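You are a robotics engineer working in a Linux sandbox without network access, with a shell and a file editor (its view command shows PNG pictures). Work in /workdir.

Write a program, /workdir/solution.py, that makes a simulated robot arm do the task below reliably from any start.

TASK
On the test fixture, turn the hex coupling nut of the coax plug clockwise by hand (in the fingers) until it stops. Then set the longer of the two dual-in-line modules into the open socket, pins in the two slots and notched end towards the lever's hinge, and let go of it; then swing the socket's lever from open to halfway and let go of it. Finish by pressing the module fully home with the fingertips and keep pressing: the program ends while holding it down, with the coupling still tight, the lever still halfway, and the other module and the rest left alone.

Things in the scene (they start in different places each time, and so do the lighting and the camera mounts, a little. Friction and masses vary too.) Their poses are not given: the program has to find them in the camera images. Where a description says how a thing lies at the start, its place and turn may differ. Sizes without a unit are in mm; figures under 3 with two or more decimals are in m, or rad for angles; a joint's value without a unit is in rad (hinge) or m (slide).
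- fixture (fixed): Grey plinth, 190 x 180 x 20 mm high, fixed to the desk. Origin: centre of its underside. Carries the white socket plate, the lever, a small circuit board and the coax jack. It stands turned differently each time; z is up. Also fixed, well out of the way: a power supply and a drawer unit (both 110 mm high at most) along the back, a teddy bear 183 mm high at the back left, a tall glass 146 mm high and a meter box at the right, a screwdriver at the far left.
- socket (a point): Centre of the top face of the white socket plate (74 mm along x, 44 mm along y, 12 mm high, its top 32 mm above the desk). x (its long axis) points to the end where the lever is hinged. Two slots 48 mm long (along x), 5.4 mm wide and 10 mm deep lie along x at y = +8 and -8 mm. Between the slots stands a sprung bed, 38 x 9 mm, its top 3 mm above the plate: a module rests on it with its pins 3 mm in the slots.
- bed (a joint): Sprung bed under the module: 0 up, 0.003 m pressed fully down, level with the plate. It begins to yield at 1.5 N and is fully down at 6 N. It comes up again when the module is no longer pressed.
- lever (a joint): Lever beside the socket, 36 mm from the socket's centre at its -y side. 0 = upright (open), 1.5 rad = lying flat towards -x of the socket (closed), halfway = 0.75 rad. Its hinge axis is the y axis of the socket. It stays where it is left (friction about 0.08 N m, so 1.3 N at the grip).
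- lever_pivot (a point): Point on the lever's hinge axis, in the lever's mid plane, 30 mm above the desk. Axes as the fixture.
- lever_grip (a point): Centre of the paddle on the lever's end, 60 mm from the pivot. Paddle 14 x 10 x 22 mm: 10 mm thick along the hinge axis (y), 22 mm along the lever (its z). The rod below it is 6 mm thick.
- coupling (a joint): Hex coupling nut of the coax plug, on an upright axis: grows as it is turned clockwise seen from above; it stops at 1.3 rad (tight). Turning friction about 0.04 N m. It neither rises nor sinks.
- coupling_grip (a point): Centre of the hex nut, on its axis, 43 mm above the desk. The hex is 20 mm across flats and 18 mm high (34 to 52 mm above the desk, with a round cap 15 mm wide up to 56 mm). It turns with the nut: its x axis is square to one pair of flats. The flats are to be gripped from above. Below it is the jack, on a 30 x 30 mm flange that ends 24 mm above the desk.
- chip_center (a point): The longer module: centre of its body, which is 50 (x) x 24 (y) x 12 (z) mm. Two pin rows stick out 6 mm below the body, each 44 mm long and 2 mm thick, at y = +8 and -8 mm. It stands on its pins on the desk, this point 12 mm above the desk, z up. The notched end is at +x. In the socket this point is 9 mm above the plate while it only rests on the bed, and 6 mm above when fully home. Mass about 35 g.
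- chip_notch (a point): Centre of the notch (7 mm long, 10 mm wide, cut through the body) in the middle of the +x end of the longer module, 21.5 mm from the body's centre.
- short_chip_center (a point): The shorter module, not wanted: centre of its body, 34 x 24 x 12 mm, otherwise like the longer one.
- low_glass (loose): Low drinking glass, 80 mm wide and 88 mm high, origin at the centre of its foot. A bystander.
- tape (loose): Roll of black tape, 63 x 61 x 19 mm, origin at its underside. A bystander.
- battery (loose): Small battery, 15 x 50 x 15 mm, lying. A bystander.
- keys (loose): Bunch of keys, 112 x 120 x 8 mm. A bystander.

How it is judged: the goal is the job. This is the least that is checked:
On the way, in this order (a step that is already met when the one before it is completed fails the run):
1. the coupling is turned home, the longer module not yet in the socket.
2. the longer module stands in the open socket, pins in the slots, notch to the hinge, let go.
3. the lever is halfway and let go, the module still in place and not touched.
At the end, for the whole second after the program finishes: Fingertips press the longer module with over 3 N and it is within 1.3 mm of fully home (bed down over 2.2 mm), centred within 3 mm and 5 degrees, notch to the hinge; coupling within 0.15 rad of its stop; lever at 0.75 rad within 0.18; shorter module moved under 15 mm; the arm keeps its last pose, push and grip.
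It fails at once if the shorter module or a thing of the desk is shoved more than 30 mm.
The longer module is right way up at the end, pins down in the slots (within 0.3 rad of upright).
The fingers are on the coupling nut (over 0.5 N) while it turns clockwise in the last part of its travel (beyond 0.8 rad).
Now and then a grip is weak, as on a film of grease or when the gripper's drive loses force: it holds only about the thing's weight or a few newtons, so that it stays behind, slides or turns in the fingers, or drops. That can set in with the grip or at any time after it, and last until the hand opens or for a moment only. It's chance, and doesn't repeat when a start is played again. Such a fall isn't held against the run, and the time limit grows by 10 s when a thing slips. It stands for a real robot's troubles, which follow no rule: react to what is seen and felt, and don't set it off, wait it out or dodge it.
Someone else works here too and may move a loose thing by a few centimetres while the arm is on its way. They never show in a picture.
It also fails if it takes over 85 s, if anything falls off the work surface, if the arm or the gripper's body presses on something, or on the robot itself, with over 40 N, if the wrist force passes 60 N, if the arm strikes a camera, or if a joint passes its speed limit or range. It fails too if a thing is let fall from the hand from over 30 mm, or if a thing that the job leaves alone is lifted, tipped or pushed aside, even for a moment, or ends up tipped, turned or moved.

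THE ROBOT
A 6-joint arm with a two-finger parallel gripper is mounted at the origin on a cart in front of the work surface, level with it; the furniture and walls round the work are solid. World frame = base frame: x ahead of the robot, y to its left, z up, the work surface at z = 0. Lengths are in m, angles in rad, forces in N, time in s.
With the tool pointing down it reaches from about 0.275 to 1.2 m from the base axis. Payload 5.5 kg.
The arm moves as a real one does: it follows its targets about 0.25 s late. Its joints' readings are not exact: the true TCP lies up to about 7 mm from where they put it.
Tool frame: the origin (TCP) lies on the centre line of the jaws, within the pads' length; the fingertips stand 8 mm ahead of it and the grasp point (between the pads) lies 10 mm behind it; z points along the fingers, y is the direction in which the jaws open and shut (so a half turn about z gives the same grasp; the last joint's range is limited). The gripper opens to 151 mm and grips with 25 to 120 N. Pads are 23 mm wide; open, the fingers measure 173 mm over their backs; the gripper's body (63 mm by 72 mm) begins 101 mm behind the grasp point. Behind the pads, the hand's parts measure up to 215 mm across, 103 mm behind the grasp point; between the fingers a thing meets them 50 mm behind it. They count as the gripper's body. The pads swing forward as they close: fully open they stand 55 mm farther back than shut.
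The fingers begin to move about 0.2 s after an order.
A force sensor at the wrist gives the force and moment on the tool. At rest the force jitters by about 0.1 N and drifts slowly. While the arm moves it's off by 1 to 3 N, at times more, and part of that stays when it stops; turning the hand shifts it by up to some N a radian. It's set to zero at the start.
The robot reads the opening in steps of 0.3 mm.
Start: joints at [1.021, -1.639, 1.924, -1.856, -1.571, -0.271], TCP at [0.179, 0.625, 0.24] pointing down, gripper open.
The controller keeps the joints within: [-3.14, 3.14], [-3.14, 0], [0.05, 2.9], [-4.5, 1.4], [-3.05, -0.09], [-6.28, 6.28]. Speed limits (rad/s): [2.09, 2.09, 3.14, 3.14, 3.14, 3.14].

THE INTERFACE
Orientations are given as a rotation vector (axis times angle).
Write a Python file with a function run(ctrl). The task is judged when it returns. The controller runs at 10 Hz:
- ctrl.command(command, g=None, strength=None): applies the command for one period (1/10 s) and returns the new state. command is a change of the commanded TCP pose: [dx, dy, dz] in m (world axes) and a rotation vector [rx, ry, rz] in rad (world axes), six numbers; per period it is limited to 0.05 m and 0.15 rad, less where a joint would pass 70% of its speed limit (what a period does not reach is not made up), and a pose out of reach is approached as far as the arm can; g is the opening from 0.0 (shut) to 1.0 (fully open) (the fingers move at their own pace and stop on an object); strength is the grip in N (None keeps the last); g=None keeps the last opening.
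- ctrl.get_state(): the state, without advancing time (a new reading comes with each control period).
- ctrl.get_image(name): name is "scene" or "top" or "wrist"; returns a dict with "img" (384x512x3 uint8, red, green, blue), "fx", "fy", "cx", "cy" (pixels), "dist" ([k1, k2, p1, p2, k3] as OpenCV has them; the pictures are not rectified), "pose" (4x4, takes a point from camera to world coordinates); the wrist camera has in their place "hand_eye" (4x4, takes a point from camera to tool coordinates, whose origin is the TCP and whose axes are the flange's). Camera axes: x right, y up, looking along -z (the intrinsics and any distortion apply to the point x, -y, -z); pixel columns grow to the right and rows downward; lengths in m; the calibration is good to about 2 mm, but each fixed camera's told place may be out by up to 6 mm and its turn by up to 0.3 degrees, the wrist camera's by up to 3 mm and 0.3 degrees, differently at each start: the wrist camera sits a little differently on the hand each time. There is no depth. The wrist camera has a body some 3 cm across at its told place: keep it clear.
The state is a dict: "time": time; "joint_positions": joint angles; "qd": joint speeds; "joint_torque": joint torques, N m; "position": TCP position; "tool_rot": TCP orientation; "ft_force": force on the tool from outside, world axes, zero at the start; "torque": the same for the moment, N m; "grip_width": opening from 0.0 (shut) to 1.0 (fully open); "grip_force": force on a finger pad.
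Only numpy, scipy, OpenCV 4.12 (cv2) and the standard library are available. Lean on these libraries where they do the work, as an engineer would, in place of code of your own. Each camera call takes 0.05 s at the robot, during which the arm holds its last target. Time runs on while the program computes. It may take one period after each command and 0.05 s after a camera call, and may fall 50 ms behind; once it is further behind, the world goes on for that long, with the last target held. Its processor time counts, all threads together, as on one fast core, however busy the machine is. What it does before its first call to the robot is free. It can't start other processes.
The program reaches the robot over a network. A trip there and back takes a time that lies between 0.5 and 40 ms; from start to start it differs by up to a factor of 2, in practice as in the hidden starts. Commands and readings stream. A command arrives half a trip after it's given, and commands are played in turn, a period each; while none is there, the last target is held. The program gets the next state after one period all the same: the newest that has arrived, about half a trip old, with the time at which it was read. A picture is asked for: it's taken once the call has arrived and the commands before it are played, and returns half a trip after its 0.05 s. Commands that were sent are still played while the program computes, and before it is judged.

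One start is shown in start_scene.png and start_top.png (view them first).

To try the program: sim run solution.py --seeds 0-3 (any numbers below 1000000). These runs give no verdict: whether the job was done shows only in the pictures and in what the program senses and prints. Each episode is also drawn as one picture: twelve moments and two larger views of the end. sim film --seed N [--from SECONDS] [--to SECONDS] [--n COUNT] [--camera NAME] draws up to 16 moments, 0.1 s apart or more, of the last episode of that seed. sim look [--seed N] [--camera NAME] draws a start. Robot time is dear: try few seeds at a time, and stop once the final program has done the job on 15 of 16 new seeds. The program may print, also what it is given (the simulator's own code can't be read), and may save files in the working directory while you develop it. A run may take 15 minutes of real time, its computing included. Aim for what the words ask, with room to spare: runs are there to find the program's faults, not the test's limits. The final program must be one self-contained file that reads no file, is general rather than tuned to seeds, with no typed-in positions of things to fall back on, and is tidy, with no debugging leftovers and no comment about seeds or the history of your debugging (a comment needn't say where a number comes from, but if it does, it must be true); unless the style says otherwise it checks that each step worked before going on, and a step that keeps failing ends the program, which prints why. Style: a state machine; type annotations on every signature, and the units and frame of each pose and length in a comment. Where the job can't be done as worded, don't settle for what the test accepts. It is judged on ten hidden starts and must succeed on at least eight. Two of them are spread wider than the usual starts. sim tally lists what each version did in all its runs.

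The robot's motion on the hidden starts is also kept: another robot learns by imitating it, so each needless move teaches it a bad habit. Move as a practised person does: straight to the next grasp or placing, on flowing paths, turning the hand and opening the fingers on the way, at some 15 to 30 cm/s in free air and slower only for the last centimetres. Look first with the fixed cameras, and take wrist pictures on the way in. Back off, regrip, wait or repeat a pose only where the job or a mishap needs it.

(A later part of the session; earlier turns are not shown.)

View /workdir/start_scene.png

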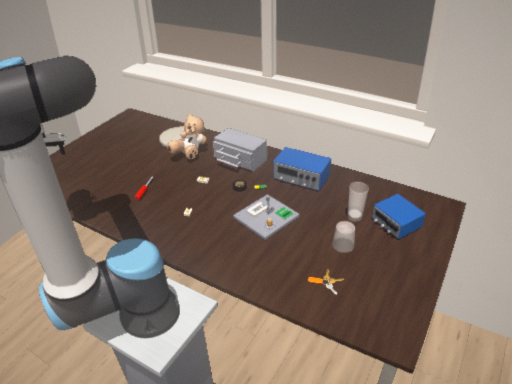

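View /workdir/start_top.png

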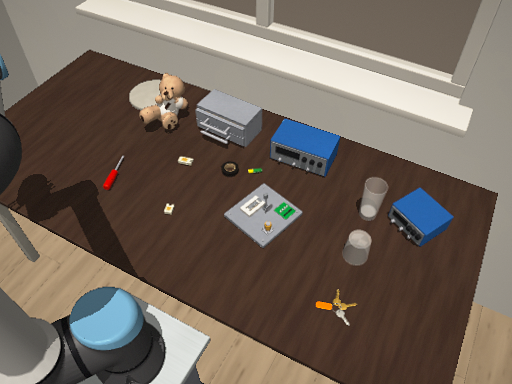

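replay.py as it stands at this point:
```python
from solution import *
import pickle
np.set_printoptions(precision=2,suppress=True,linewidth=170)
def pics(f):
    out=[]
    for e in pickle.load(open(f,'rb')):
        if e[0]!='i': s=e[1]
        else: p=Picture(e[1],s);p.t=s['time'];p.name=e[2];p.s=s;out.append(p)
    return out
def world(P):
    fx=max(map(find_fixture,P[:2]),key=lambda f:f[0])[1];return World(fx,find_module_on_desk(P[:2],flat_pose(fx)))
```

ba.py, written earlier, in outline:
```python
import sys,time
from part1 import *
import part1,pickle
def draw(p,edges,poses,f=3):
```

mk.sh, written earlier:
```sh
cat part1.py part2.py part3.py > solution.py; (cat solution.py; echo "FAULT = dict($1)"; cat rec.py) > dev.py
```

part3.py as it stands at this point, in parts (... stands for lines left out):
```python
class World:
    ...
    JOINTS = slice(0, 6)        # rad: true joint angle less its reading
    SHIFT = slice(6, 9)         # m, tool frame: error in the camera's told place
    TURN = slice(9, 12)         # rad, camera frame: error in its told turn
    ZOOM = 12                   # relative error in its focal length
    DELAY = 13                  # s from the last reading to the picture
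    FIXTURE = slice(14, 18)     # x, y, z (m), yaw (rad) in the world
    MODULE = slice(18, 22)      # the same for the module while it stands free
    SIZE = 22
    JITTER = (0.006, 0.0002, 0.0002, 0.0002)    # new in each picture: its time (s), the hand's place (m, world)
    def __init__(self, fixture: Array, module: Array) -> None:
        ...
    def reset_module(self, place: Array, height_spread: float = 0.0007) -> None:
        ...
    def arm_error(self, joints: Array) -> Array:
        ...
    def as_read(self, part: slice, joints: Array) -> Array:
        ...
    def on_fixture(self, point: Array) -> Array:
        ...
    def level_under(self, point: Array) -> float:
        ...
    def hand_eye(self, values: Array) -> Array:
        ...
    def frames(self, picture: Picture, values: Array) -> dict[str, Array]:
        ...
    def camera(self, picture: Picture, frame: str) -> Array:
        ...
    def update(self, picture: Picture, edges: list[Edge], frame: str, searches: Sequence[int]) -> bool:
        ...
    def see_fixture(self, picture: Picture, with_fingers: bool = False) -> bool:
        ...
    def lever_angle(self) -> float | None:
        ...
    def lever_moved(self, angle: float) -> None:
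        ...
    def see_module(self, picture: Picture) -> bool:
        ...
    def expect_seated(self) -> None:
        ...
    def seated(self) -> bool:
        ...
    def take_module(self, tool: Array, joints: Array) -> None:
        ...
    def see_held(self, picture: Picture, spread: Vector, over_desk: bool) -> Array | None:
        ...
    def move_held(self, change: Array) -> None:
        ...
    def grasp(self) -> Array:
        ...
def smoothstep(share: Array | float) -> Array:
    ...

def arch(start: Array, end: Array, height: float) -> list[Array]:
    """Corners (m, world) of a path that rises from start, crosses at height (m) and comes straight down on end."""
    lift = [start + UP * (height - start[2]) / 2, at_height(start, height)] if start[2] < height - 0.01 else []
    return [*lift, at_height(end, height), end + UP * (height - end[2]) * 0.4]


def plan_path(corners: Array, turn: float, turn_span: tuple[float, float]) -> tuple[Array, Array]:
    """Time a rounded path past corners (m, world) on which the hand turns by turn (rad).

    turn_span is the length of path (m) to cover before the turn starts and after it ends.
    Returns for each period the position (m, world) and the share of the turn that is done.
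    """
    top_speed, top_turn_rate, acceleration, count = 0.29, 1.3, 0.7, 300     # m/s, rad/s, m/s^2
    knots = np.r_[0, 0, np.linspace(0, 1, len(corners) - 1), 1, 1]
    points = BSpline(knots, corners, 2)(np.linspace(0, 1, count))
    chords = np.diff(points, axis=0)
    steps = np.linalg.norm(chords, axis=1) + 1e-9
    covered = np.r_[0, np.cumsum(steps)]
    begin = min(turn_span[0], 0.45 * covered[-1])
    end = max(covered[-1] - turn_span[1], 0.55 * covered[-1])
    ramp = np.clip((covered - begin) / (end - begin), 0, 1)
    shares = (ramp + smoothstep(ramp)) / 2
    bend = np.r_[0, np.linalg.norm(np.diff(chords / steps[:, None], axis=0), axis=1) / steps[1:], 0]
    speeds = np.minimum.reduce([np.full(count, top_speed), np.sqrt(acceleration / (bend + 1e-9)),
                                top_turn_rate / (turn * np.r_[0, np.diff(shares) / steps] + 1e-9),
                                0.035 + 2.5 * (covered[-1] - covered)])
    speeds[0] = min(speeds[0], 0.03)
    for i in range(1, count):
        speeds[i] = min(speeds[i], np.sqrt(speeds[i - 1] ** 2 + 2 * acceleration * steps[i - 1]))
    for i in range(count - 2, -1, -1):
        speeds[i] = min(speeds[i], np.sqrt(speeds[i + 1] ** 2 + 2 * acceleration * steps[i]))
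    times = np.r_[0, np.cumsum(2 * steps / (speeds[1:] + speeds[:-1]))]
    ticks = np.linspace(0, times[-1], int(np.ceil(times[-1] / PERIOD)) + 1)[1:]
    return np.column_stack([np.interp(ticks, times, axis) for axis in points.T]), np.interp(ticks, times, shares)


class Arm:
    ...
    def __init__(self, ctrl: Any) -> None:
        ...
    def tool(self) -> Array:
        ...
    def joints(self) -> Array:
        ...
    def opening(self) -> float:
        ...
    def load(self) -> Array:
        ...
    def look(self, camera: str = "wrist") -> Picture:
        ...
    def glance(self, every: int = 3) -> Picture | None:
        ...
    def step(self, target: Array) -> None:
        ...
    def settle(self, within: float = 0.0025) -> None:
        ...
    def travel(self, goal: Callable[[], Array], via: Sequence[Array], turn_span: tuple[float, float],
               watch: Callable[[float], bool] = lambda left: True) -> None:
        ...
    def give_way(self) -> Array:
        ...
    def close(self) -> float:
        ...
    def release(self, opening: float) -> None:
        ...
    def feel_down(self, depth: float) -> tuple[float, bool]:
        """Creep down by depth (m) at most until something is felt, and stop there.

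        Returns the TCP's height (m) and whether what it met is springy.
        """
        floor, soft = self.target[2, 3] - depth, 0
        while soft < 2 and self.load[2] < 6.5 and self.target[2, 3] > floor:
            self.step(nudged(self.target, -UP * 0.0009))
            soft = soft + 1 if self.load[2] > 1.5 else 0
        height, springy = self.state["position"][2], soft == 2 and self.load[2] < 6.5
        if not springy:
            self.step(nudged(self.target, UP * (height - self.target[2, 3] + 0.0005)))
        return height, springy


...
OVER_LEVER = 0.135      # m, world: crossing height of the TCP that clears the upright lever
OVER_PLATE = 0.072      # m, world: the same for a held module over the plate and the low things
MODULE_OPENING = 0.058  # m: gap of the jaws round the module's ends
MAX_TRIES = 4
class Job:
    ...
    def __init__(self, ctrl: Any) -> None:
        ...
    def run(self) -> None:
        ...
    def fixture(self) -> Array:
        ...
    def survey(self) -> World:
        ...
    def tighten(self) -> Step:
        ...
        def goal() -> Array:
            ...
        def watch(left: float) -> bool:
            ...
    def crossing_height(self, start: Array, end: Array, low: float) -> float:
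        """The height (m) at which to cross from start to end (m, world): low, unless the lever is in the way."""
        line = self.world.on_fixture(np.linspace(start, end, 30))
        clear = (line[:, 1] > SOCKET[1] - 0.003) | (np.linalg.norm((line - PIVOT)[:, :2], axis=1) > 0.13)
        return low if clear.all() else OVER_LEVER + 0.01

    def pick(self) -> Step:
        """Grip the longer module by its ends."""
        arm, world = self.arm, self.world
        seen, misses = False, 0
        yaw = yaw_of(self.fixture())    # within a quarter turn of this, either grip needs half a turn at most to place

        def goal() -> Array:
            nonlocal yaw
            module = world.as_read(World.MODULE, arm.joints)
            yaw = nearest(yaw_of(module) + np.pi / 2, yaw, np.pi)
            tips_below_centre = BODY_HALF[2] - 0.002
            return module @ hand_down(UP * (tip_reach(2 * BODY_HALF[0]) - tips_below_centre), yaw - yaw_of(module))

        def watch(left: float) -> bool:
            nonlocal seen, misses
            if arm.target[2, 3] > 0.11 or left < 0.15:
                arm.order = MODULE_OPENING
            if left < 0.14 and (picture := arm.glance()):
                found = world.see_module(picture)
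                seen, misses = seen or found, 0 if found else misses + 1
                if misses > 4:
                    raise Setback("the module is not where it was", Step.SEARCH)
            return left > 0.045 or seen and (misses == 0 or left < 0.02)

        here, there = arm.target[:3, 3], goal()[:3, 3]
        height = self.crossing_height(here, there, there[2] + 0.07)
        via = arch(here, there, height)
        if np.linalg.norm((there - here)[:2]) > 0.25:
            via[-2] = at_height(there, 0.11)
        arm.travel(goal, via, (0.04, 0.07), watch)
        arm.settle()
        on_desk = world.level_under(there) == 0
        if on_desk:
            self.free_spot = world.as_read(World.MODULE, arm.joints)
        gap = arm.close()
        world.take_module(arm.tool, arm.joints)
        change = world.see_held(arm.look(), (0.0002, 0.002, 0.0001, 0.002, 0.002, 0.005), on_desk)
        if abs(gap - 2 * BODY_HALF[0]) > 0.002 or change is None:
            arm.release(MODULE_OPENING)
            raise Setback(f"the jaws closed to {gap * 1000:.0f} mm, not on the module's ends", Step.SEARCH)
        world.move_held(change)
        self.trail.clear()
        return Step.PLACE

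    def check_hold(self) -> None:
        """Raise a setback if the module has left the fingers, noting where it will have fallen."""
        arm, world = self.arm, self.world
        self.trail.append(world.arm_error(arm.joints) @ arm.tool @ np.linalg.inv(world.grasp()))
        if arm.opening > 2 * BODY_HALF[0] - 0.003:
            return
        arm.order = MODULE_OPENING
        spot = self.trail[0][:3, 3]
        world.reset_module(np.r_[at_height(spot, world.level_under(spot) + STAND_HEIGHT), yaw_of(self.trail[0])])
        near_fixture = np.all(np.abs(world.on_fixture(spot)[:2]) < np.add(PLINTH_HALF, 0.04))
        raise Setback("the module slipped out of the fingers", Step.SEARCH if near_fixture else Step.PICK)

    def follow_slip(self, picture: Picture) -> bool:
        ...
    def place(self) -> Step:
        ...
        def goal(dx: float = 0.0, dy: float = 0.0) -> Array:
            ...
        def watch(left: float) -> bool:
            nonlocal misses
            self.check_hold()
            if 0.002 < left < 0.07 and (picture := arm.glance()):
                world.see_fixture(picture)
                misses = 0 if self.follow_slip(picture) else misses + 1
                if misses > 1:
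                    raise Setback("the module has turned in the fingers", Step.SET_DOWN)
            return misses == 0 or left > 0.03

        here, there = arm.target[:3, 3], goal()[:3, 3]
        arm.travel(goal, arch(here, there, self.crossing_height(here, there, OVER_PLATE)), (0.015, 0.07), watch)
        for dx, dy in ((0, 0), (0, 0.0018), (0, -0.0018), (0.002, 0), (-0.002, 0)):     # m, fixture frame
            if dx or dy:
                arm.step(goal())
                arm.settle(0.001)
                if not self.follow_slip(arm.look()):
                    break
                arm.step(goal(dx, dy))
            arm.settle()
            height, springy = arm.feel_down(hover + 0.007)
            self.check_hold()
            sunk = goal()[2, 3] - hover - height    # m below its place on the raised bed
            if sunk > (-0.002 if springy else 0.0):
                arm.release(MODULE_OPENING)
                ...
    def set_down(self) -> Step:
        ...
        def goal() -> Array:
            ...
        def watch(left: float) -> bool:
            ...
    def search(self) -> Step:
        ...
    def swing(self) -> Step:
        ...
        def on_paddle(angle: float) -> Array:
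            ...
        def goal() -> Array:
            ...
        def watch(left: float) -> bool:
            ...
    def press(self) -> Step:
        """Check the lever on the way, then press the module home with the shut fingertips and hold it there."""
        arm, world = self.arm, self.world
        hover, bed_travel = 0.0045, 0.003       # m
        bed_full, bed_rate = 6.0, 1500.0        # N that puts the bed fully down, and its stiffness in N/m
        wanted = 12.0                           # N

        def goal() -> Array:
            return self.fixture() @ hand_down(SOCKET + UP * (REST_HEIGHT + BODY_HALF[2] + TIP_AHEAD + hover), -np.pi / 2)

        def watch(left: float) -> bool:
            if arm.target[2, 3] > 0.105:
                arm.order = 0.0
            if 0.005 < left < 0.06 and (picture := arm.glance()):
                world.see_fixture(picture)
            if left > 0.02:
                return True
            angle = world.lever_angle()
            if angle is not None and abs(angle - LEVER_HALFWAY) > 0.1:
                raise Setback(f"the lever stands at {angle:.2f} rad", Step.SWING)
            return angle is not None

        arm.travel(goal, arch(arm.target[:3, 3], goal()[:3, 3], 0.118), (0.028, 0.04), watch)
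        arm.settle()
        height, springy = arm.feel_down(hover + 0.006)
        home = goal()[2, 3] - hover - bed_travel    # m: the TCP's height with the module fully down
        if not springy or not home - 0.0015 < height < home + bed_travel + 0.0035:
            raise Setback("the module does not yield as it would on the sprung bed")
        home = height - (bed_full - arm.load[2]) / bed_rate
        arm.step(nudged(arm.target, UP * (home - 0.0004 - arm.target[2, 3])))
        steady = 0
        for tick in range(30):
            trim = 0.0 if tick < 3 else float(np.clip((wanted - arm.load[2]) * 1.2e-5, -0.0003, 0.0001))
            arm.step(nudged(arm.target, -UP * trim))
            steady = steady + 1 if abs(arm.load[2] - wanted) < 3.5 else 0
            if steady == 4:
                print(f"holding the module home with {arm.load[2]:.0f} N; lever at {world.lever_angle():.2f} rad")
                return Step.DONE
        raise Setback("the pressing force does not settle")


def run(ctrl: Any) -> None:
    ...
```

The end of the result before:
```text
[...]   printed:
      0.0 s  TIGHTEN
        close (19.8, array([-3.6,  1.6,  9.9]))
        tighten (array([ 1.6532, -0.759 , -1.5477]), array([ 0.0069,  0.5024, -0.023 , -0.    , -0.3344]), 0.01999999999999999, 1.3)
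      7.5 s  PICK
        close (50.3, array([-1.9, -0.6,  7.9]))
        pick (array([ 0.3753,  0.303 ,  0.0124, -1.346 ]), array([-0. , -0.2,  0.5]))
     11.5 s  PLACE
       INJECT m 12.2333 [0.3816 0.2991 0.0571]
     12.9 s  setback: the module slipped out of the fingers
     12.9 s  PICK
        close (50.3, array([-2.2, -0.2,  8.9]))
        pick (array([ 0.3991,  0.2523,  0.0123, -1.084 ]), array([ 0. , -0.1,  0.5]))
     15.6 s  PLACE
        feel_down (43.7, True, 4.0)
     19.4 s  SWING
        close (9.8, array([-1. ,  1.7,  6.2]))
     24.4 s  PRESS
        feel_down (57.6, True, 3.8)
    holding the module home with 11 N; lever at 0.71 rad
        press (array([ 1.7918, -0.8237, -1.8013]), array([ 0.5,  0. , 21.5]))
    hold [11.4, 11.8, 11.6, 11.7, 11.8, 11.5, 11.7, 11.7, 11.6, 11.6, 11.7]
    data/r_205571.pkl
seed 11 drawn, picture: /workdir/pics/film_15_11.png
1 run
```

```bash
cd /workdir; cat > prof.py <<'E'
import pickle,sys,cv2,numpy as np
ims=[]
for f in sys.argv[1:]:
    log=pickle.load(open(f,'rb'));C=[e[1] for e in log if e[0]=='c']
    t=np.array([s['time'] for s in C]);p=np.array([s['position'] for s in C]);F=np.array([s['ft_force'] for s in C]);n=np.linalg.norm(F,axis=1)
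    print(f,t[n.argmax()],F[n.argmax()].round(1))
    v=np.linalg.norm(np.diff(p,axis=0),axis=1)/np.diff(t);w=np.abs([s['qd'][5] for s in C])
    im=np.full((330,2000,3),255,np.uint8)
    for k in range(40): cv2.line(im,(k*50,0),(k*50,330),(225,)*3);cv2.putText(im,str(k),(k*50,12),0,.4,(0,0,0))
    for y,tt,c in ((v*1000,t[1:],(255,0,0)),(p[:,2]*1000,t,(0,150,0)),(n*8,t,(0,0,255)),(w*100,t,(200,0,200)),(np.array([s['grip_width'] for s in C])*151,t,(0,0,0))):
        cv2.polylines(im,[np.c_[tt*50,325-y].astype(np.int32)],False,c,1,cv2.LINE_AA)
    ims.append(im)
cv2.imwrite('v.png',np.vstack(ims))
E
python3 prof.py data/r_193877.pkl data/s12.pkl data/s8.pkl
```

View /workdir/v.png

```text
data/r_193877.pkl 20.5167 [-13.6   3.7  30.7]
data/s12.pkl 5.525 [-7.1  5.7 14.9]
data/s8.pkl 12.175 [-4.4 -0.7 23.8]
```

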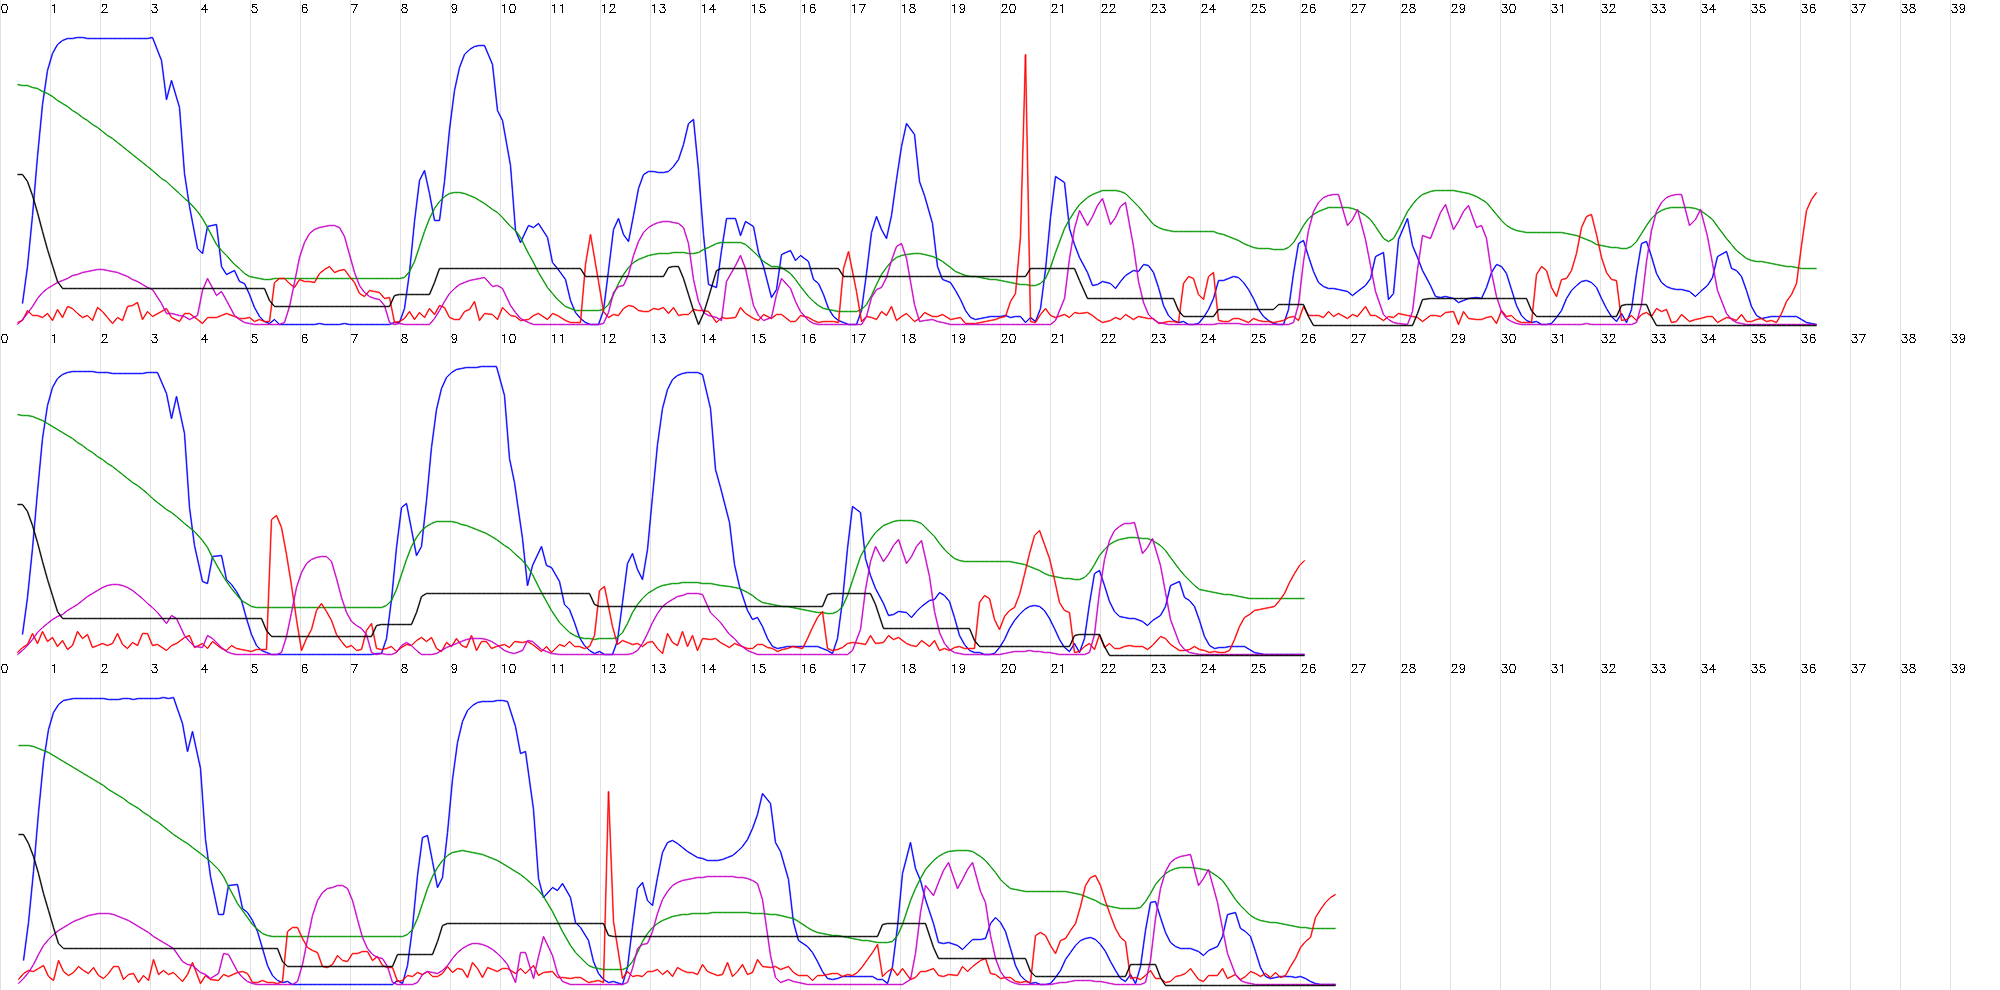

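```bash
cd /workdir; python3 - <<'E'
s=open('part3.py').read()
a=s.index("def arch(");b=s.index("def plan_path")
s=s[:a]+'''def arch(start: Array, end: Array, height: float, end_height: float | None = None) -> list[Array]:
    """Corners (m, world) of a path that rises from start, crosses over and comes straight down on end.

    It crosses at height (m), or sinks from there to end_height (m).
    """
    first, last = at_height(start, max(height, start[2])), at_height(end, end_height or height)
    inward = limited((last - first) / 3, 0.1)
    lift = [start + (first - start) * 0.35, first] if start[2] < height - 0.01 else []
    return [*lift, first + inward, last - inward, last, end + (last - end) * 0.35]


'''+s[b:]
s=s.replace('''        via = arch(here, there, height)
        if np.linalg.norm((there - here)[:2]) > 0.25:
            via[-2] = at_height(there, 0.11)
        arm.travel(goal, via, (0.04, 0.07), watch)
''','''        end_height = min(height, 0.11) if np.linalg.norm(there - here) > 0.3 else height
        arm.travel(goal, arch(here, there, height, end_height), (0.04, 0.07), watch)
''')
s=s.replace('''        clear = (line[:, 1] > SOCKET[1] - 0.003) | (np.linalg.norm((line - PIVOT)[:, :2], axis=1) > 0.13)
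        return low if clear.all() else OVER_LEVER + 0.01''','''        x, y, _ = (line - SOCKET).T
        clear = (y > 0.8 * np.maximum(x, 0) - 0.004) | (np.linalg.norm((line - PIVOT)[:, :2], axis=1) > 0.13)
        return low if clear.all() else OVER_LEVER + 0.01''')
s=s.replace('''                arm.release(MODULE_OPENING)
                world.expect_seated()''','''                arm.order = MODULE_OPENING
                arm.stop_at(height)
                arm.release(MODULE_OPENING)
                world.expect_seated()''')
s=s.replace('''            self.step(nudged(self.target, UP * (height - self.target[2, 3] + 0.0005)))
        return height, springy
''','''            self.stop_at(height + 0.0005)
        return height, springy

    def stop_at(self, height: float) -> None:
        """Spend one period putting the target, which runs ahead of the arm, at a TCP height (m)."""
        self.step(nudged(self.target, UP * (height - self.target[2, 3])))
''')
s=s.replace("arm.step(nudged(arm.target, UP * (home - 0.0004 - arm.target[2, 3])))","arm.stop_at(home - 0.0004)")
s=s.replace("until something is felt, and stop there.","until something is felt, and stop if it is hard.")
s=s.replace("* 1.06 ","* 1.10 ")
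open('part3.py','w').write(s)
E
G="seated .True|see_held .\s*-?0|see_module F"
sh mk.sh "m=17"; sim run dev.py --seeds 12 | grep -Ev "$G"
sh mk.sh "m=15"; sim run dev.py --seeds 13 | grep -Ev "$G"
```

```text
seed 12: ran (31.98 s, 0.16 s of it while the program computed)
  peaks (forces smoothed over 0.04 s; joint_speed as a share of its limit): {'wrist_N': 15.42, 'joint_speed': 0.42}
  printed:
      0.0 s  TIGHTEN
        close (19.8, array([-2.8,  3.1,  9.9]))
        tighten (array([-1.3369, -0.3928,  0.1763]), array([ 0.0163,  0.4786, -0.1464,  0.0003, -0.2273]), 0.01999999999999999, 1.3)
      7.4 s  PICK
        close (50.3, array([-1.5, -0.5,  7.9]))
        pick (array([ 0.538 ,  0.3081,  0.0125, -0.2707]), array([-0. ,  0.1,  0.4]))
     11.8 s  PLACE
       INJECT m 13.375 [0.5123 0.1049 0.0726]
        see_held None
     14.0 s  setback: the module slipped out of the fingers
     14.0 s  PICK
        close (50.3, array([-3.7,  1.5, 11.2]))
        pick (array([ 0.504 ,  0.0123,  0.0127, -0.2914]), array([-0. ,  0.2,  0.4]))
     16.6 s  PLACE
        feel_down (44.2, True, 2.9)
     19.9 s  SWING
        close (9.8, array([-2. ,  2.7,  7.2]))
     25.0 s  PRESS
        feel_down (57.6, True, 4.2)
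    holding the module home with 11 N; lever at 0.76 rad
        press (array([-1.333 , -0.6489,  0.4477]), array([ 0.3, -0.1, 21.3]))
    hold [11.5, 11.9, 12.1, 12.3, 12.3, 12.2, 12.2, 12.3, 12.2, 12.2, 12.2]
    data/r_201899.pkl
seed 12 drawn, picture: /workdir/pics/film_16_12.png
1 run
seed 13: ran (31.08 s, 0.1 s of it while the program computed)
  peaks (forces smoothed over 0.04 s; joint_speed as a share of its limit): {'wrist_N': 27.78, 'joint_speed': 0.42}; upsets: ['chip was moved 32 mm at 2.2 s']
  printed:
      0.0 s  TIGHTEN
        close (20.1, array([-15.2,   5.5,  22.6]))
        tighten (array([-1.1329, -1.0169,  1.4126]), array([ 0.0084,  0.6097, -0.0898,  0.0002, -0.1708]), 0.0049999999999999906, 1.3)
      7.7 s  PICK
        close (50.3, array([-2.7,  0.3,  7.3]))
        pick (array([0.5672, 0.1588, 0.0123, 2.5583]), array([ 0.2, -0.4,  0.4]))
     11.3 s  PLACE
       INJECT m 12.6833 [0.5783 0.1106 0.0718]
     13.3 s  setback: the module slipped out of the fingers
     13.3 s  PICK
        close (50.3, array([-3.8,  0.6,  9.7]))
        pick (array([0.5809, 0.0795, 0.0124, 1.1535]), array([ 0.3, -0. ,  0.4]))
     15.9 s  PLACE
        feel_down (43.9, True, 4.2)
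     19.6 s  SWING
        close (9.8, array([-1.4,  1.3,  5.5]))
     24.7 s  PRESS
        feel_down (58.4, True, 3.0)
    holding the module home with 12 N; lever at 0.74 rad
        press (array([ 0.0527, -0.9769, -0.0165]), array([ 0.4, -0.1, 20.9]))
    hold [12.7, 13.0, 13.0, 13.1, 13.2, 13.1, 13.2, 13.1, 13.2, 13.1, 13.1]
    data/r_182730.pkl
seed 13 drawn, picture: /workdir/pics/film_17_13.png
1 run
```

```bash
cd /workdir; cat > t9.py <<'E'
from replay import *
from ba import draw
f='data/r_182730.pkl';P=pics(f);w=world(P);C=[e[1] for e in pickle.load(open(f,'rb')) if e[0]=='c']
g=next(s for s in C if s['grip_force']>10);T=pose(g['position'],g['tool_rot']);ims=[]
for p in P[2:]:
    if p.t<6 or p.t>19.6:
        r=w.see_fixture(p,p.t<6);print(round(p.t,1),r,p.tool[2,3].round(3),1e3*(np.linalg.inv(T)@w.as_read(World.FIXTURE,g['joint_positions'])@pose(NUT))[:3,3],w.mean[6:14]*1e3)
        if p.t<6:
            E=fixture_edges(w.camera(p,'fixture')[:3,3])+finger_edges(p.opening)+outline('fixture',NUT+UP*.009+polygon(6,.01,-.05),'gold',3)
            ims.append(draw(p,E,w.frames(p,np.r_[w.mean,0,0,0,0]),3)[:760,500:1500])
cv2.imwrite('v.png',np.vstack([np.hstack(ims[-4:-2]),np.hstack(ims[-2:])]))
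for s in C:
    if abs(s['time']-g['time']-.5)<.9: print(round(s['time'],1),1e3*apply(np.linalg.inv(T),s['position']),T[:3,:3].T@s['ft_force'],round(s['grip_width']*151,1))
E
python3 t9.py
```

View /workdir/v.png

```text
3.1 True 0.162 [-3.5   3.15  2.04] [-0.9  -0.8   0.74 -0.97 -0.62 -0.57  0.71 24.46]
3.5 True 0.153 [-3.5   3.03  1.94] [-1.06 -0.94  1.25 -1.33  0.22 -0.57  1.08 25.17]
3.9 True 0.129 [-0.08  0.41  1.76] [-1.18 -0.93  1.5  -1.12  0.39 -0.73  1.32  8.31]
4.2 True 0.087 [0.02 0.47 1.72] [-1.13 -1.02  1.41 -1.04  0.6  -0.82  1.35  8.4 ]
20.0 True 0.063 [ 0.41 -0.17  1.05] [-0.58 -0.8   0.38 -1.85 -1.91 -2.45  1.29  8.14]
20.5 True 0.118 [ 0.41 -0.24  0.93] [-0.26 -0.67  0.29 -3.05 -2.69 -2.67  1.35  8.22]
20.9 True 0.135 [ 0.41 -0.27  0.82] [-0.14 -0.71  0.2  -3.41 -2.64 -2.57  1.42  8.19]
21.4 True 0.135 [ 0.43 -0.28  0.72] [-0.1  -0.71  0.11 -3.44 -2.73 -2.42  1.47  8.18]
25.9 True 0.118 [ 0.42 -0.3   0.67] [-0.03 -0.77  0.08 -3.67 -2.57 -2.41  1.5   8.31]
26.2 True 0.116 [ 0.42 -0.32  0.63] [ 0.01 -0.81  0.06 -3.83 -2.44 -2.41  1.49  8.44]
26.6 True 0.098 [ 0.42 -0.35  0.63] [ 0.03 -0.86  0.04 -3.87 -2.3  -2.41  1.53  8.53]
5.0 [ 0.04  0.41 -1.45] [ 0.37  0.26 -0.12] 36.6
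5.1 [ 0.05  0.44 -0.52] [ 0.19  0.11 -0.04] 36.6
5.2 [ 0.04  0.45 -0.08] [ 0.5   0.59 -0.54] 36.6
5.3 [0.04 0.44 0.14] [ 0.5   0.2  -0.18] 23.7
5.4 [-0. -0.  0.] [  1.82 -15.92 -22.93] 18.7
5.5 [ 0.02 -0.03  0.02] [  1.9  -15.81 -22.8 ] 18.7
5.6 [ 0.01 -0.04 -0.02] [  1.5  -14.3  -20.42] 18.7
5.7 [ 0.01 -0.09 -0.09] [  0.96 -11.7  -15.4 ] 18.7
5.8 [ 0.03 -0.19 -0.14] [ 0.75 -7.78 -9.79] 18.7
5.9 [ 0.05 -0.25 -0.21] [ 0.35 -5.74 -6.09] 18.7
6.0 [ 0.05 -0.34 -0.24] [ 0.21 -3.2  -2.87] 18.4
6.1 [ 0.06 -0.38 -0.29] [-0.22 -0.71  0.58] 18.4
6.2 [ 0.06 -0.41 -0.32] [0.55 0.09 1.94] 18.4
6.3 [ 0.09 -0.46 -0.32] [0.15 0.94 2.16] 18.4
6.4 [ 0.09 -0.49 -0.3 ] [-0.7   0.81  2.83] 18.4
6.5 [ 0.1  -0.5  -0.32] [-0.26  0.17  3.12] 18.4
6.6 [ 0.13 -0.52 -0.31] [0.56 1.04 2.84] 18.4
6.7 [ 0.15 -0.53 -0.31] [-0.21 -0.61  2.89] 18.4
```

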